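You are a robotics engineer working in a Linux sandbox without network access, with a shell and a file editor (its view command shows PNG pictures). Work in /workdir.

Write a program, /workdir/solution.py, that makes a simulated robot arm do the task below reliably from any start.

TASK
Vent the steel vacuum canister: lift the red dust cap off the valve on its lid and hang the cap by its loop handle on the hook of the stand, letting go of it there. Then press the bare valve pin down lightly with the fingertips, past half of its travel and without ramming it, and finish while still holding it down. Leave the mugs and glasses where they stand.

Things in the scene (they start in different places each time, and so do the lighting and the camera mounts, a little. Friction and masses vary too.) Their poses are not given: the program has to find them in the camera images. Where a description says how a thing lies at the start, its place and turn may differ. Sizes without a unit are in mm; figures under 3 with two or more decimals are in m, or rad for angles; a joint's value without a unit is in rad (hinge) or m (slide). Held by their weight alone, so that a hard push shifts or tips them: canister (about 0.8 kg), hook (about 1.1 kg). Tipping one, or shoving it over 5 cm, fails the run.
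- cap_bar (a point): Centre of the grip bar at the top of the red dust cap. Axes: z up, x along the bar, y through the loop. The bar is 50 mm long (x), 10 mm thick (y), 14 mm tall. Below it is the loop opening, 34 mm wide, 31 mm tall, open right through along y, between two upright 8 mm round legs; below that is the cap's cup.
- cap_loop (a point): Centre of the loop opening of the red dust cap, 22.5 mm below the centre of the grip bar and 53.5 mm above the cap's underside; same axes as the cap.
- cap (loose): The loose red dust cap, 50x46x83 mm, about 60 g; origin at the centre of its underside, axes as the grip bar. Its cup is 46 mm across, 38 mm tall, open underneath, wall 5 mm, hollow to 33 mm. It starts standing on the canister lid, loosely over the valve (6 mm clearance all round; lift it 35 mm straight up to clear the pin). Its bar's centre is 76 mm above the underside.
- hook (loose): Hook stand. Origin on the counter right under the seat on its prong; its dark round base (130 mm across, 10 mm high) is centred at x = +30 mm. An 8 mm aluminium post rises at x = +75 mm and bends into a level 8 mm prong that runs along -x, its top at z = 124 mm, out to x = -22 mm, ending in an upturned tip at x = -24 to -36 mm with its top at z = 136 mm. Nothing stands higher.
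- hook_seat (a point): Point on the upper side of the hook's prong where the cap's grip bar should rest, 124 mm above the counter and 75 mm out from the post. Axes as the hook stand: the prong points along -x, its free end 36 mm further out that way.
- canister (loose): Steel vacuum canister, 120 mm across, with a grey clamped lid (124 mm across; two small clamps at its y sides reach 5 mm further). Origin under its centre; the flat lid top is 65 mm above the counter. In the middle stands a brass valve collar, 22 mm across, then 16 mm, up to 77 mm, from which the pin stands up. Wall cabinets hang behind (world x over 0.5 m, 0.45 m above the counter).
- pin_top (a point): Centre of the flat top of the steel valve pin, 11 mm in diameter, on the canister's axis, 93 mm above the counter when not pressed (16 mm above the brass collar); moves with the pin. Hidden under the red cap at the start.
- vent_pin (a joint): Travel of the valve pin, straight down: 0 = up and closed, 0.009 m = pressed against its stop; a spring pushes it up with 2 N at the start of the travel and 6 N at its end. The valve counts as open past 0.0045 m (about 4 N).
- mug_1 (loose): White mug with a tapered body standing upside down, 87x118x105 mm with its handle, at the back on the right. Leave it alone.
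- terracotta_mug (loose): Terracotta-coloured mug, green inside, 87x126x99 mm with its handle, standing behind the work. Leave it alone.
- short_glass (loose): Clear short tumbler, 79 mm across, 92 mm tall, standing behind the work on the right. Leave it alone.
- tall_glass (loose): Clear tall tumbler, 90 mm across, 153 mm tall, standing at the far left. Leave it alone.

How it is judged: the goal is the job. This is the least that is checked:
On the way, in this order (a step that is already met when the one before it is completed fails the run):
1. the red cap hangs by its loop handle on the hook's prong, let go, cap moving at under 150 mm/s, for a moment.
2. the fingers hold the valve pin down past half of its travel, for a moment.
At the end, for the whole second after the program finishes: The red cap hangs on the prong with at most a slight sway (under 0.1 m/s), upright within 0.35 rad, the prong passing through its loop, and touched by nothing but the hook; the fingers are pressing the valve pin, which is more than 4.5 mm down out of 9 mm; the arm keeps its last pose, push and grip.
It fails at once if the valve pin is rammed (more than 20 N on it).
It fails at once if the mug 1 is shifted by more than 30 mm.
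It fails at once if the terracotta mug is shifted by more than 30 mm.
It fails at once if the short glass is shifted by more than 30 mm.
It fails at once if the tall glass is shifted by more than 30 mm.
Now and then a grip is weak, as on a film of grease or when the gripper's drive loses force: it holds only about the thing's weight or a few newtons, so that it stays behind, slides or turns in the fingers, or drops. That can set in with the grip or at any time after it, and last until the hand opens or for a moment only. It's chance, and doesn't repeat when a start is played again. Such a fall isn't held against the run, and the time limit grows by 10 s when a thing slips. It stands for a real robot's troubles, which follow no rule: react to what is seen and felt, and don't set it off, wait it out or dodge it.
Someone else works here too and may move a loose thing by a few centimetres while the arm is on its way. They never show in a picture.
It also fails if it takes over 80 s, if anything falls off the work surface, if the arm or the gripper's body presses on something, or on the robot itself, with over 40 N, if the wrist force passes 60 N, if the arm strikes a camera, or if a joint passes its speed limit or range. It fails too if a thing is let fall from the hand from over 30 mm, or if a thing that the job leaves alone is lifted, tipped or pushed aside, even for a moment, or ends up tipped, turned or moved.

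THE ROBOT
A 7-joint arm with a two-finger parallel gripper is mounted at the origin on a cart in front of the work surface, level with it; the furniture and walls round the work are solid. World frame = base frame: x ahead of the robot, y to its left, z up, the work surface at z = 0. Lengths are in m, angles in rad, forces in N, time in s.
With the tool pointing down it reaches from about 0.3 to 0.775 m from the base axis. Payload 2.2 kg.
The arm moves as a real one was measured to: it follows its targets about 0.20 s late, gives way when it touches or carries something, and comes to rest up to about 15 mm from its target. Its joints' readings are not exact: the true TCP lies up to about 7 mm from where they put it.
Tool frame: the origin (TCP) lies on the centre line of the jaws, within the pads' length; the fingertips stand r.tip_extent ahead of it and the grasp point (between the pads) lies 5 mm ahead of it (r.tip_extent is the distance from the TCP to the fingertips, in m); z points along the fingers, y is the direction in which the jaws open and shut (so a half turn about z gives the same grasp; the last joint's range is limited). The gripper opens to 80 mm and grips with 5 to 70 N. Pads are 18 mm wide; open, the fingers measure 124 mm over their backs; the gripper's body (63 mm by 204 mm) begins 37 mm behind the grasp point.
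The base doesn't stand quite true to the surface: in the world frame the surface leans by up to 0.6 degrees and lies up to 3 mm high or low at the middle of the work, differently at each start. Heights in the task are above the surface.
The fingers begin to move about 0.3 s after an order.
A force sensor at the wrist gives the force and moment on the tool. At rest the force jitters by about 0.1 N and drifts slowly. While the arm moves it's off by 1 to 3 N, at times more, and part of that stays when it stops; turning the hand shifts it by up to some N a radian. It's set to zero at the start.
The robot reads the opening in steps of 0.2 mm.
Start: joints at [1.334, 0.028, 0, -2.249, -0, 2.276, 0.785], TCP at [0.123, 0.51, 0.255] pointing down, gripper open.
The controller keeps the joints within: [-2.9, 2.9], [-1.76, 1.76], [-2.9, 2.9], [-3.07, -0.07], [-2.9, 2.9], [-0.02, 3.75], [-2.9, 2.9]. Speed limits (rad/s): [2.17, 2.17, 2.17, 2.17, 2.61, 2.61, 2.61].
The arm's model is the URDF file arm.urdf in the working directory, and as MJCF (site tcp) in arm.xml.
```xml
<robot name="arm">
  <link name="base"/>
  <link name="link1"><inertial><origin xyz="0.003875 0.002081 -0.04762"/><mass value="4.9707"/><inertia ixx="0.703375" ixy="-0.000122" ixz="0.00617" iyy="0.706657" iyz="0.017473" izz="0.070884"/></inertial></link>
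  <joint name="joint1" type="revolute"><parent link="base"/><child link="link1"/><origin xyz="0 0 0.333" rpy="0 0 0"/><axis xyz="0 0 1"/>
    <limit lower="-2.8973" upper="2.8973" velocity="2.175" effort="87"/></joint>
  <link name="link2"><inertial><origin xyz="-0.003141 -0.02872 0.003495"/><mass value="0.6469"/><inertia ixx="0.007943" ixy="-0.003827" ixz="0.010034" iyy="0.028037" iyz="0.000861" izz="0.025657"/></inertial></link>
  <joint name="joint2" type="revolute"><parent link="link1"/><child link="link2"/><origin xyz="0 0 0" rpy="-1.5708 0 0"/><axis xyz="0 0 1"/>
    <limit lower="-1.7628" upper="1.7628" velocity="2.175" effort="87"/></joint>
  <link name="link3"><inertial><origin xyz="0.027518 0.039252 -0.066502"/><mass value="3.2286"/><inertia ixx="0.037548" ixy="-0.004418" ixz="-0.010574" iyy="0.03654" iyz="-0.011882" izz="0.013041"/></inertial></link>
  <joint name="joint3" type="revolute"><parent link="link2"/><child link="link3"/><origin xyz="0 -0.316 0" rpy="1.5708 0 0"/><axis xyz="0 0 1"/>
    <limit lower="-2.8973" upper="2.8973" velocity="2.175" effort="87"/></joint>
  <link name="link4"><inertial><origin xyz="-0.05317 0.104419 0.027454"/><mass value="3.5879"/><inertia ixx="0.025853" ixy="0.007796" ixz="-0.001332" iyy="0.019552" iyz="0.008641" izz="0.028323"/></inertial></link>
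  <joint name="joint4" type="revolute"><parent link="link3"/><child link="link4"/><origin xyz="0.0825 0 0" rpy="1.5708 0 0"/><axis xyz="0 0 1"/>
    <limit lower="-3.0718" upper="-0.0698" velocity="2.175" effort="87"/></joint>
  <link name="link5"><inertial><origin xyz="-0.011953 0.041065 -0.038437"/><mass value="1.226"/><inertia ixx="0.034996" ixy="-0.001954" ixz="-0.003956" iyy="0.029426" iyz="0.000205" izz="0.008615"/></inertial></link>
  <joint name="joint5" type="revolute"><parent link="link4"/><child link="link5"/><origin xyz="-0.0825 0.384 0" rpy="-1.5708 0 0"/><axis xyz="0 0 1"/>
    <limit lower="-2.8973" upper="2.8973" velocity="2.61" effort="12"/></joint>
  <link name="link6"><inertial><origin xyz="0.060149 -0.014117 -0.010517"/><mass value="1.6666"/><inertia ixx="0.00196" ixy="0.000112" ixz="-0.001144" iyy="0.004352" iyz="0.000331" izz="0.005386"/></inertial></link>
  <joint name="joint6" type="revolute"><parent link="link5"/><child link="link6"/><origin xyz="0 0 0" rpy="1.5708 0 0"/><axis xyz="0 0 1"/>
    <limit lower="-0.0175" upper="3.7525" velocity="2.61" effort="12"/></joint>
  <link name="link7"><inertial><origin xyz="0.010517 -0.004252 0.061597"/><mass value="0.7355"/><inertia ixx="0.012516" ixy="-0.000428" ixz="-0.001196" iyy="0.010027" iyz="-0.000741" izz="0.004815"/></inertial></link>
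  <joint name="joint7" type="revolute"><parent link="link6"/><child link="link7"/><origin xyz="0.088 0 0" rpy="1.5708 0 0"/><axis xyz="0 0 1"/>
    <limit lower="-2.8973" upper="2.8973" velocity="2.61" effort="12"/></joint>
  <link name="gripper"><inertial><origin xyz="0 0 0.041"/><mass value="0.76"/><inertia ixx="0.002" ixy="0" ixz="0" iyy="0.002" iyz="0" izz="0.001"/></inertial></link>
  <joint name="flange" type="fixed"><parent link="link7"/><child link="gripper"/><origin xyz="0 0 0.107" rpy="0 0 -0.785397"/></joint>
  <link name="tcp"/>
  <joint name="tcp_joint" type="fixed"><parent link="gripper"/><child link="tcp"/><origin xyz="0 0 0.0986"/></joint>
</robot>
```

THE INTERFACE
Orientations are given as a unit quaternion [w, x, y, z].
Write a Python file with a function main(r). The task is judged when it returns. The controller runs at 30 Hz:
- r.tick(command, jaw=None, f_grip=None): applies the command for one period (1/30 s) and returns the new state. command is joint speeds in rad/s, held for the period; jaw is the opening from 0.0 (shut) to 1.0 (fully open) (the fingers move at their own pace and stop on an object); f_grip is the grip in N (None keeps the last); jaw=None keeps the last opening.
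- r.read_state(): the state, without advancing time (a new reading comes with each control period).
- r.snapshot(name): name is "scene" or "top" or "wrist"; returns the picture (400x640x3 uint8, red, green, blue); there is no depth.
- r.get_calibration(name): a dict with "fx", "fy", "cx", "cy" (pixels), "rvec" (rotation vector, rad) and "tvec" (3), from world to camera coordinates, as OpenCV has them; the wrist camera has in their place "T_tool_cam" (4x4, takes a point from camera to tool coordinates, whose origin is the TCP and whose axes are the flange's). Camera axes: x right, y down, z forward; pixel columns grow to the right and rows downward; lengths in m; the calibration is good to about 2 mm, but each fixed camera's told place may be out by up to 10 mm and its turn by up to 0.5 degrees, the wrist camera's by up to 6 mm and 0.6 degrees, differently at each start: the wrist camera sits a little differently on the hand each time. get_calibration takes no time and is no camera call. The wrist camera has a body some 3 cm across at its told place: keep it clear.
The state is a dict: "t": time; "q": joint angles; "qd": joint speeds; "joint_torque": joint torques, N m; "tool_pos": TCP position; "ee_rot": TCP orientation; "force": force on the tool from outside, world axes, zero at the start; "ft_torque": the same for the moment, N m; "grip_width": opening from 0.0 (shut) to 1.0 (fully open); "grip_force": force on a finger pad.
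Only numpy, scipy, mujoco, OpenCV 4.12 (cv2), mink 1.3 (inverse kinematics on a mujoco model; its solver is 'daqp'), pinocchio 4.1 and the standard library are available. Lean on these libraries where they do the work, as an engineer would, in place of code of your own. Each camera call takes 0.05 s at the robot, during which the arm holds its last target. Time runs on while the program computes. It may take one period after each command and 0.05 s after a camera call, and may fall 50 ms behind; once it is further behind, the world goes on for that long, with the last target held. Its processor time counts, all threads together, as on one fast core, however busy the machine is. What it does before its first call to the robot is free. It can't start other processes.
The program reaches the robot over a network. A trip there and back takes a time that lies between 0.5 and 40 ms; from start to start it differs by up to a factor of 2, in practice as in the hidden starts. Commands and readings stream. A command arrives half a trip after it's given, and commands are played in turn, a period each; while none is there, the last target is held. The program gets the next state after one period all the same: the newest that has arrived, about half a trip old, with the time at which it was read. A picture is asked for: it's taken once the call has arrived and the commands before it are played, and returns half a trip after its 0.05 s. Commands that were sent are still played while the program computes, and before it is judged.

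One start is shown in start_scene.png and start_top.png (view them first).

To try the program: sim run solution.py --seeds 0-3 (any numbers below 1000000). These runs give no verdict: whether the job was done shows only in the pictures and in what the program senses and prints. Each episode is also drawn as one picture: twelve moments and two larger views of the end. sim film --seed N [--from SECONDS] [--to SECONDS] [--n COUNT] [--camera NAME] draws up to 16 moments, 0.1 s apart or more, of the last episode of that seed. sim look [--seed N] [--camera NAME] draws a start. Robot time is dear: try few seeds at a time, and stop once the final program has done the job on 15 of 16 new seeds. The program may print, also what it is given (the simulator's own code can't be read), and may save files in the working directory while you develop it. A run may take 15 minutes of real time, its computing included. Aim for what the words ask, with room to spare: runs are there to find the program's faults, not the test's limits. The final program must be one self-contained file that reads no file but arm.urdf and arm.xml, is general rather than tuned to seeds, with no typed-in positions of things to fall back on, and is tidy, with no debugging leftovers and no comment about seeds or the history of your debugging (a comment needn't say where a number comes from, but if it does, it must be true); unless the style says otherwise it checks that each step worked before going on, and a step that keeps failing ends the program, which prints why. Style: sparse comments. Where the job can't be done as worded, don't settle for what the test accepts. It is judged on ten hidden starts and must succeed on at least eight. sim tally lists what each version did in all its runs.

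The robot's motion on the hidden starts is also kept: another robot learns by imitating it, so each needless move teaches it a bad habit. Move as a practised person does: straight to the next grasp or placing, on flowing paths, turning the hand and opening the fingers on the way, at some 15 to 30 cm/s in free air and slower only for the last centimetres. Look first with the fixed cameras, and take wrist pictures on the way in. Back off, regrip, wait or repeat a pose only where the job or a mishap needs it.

View /workdir/start_scene.png

View /workdir/start_top.png

```bash
cd /workdir; ls -la; cat arm.xml; sim --help; nproc
```

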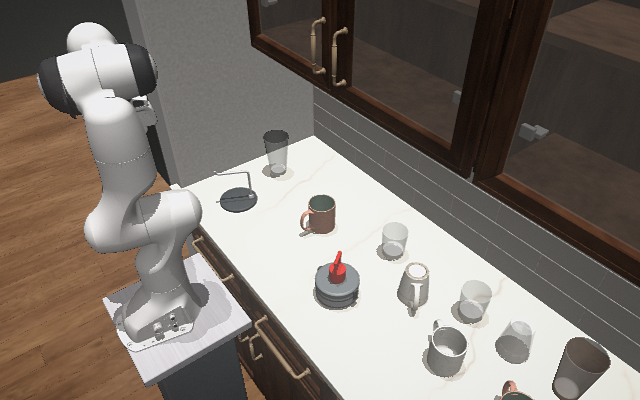

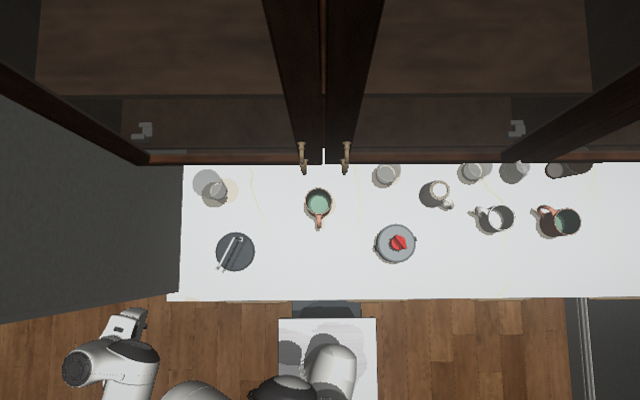

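```text
total 684
drwxr-xr-x  3 agent agent   4096 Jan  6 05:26 .
drwxr-xr-x 23 root  root    4096 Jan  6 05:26 ..
-rw-r--r--  1 agent agent   3571 Jan  1  1970 arm.urdf
-rw-r--r--  1 agent agent   2541 Jan  1  1970 arm.xml
drwxr-xr-x  2 agent agent   4096 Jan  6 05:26 pics
-rw-r--r--  1 agent agent 364782 Jan  1  1970 start_scene.png
-rw-r--r--  1 agent agent 307232 Jan  1  1970 start_top.png
<mujoco model="arm">
  <compiler angle="radian" eulerseq="XYZ"/>
  <worldbody>
    <body name="link1" pos="0 0 0.333" euler="0 0 0">
      <joint name="joint1" axis="0 0 1" range="-2.8973 2.8973" armature="0.186"/>
      <inertial pos="0.003875 0.002081 -0.04762" mass="4.9707" fullinertia="0.703375 0.706657 0.070884 -0.000122 0.00617 0.017473"/>
      <body name="link2" pos="0 0 0" euler="-1.5708 0 0">
        <joint name="joint2" axis="0 0 1" range="-1.7628 1.7628" armature="0.12"/>
        <inertial pos="-0.003141 -0.02872 0.003495" mass="0.6469" fullinertia="0.007943 0.028037 0.025657 -0.003827 0.010034 0.000861"/>
        <body name="link3" pos="0 -0.316 0" euler="1.5708 0 0">
          <joint name="joint3" axis="0 0 1" range="-2.8973 2.8973" armature="0.113"/>
          <inertial pos="0.027518 0.039252 -0.066502" mass="3.2286" fullinertia="0.037548 0.03654 0.013041 -0.004418 -0.010574 -0.011882"/>
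          <body name="link4" pos="0.0825 0 0" euler="1.5708 0 0">
            <joint name="joint4" axis="0 0 1" range="-3.0718 -0.0698" armature="0.0824"/>
            <inertial pos="-0.05317 0.104419 0.027454" mass="3.5879" fullinertia="0.025853 0.019552 0.028323 0.007796 -0.001332 0.008641"/>
            <body name="link5" pos="-0.0825 0.384 0" euler="-1.5708 0 0">
              <joint name="joint5" axis="0 0 1" range="-2.8973 2.8973" armature="0.0737"/>
              <inertial pos="-0.011953 0.041065 -0.038437" mass="1.226" fullinertia="0.034996 0.029426 0.008615 -0.001954 -0.003956 0.000205"/>
              <body name="link6" pos="0 0 0" euler="1.5708 0 0">
                <joint name="joint6" axis="0 0 1" range="-0.0175 3.7525" armature="0.0347"/>
                <inertial pos="0.060149 -0.014117 -0.010517" mass="1.6666" fullinertia="0.00196 0.004352 0.005386 0.000112 -0.001144 0.000331"/>
                <body name="link7" pos="0.088 0 0" euler="1.5708 0 0">
                  <joint name="joint7" axis="0 0 1" range="-2.8973 2.8973" armature="0.0344"/>
                  <inertial pos="0.010517 -0.004252 0.061597" mass="0.7355" fullinertia="0.012516 0.010027 0.004815 -0.000428 -0.001196 -0.000741"/>
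                  <body name="gripper" pos="0 0 0.107" euler="0 0 -0.785397">
                    <inertial pos="0 0 0.041" mass="0.76" diaginertia="0.002 0.002 0.001"/>
                    <site name="tcp" pos="0 0 0.0986"/>
                  </body>
                </body>
              </body>
            </body>
          </body>
        </body>
      </body>
    </body>
  </worldbody>
</mujoco>usage: sim [-h] {run,look,film,tally} ...

positional arguments:
  {run,look,film,tally}

options:
  -h, --help            show this help message and exit
4
```

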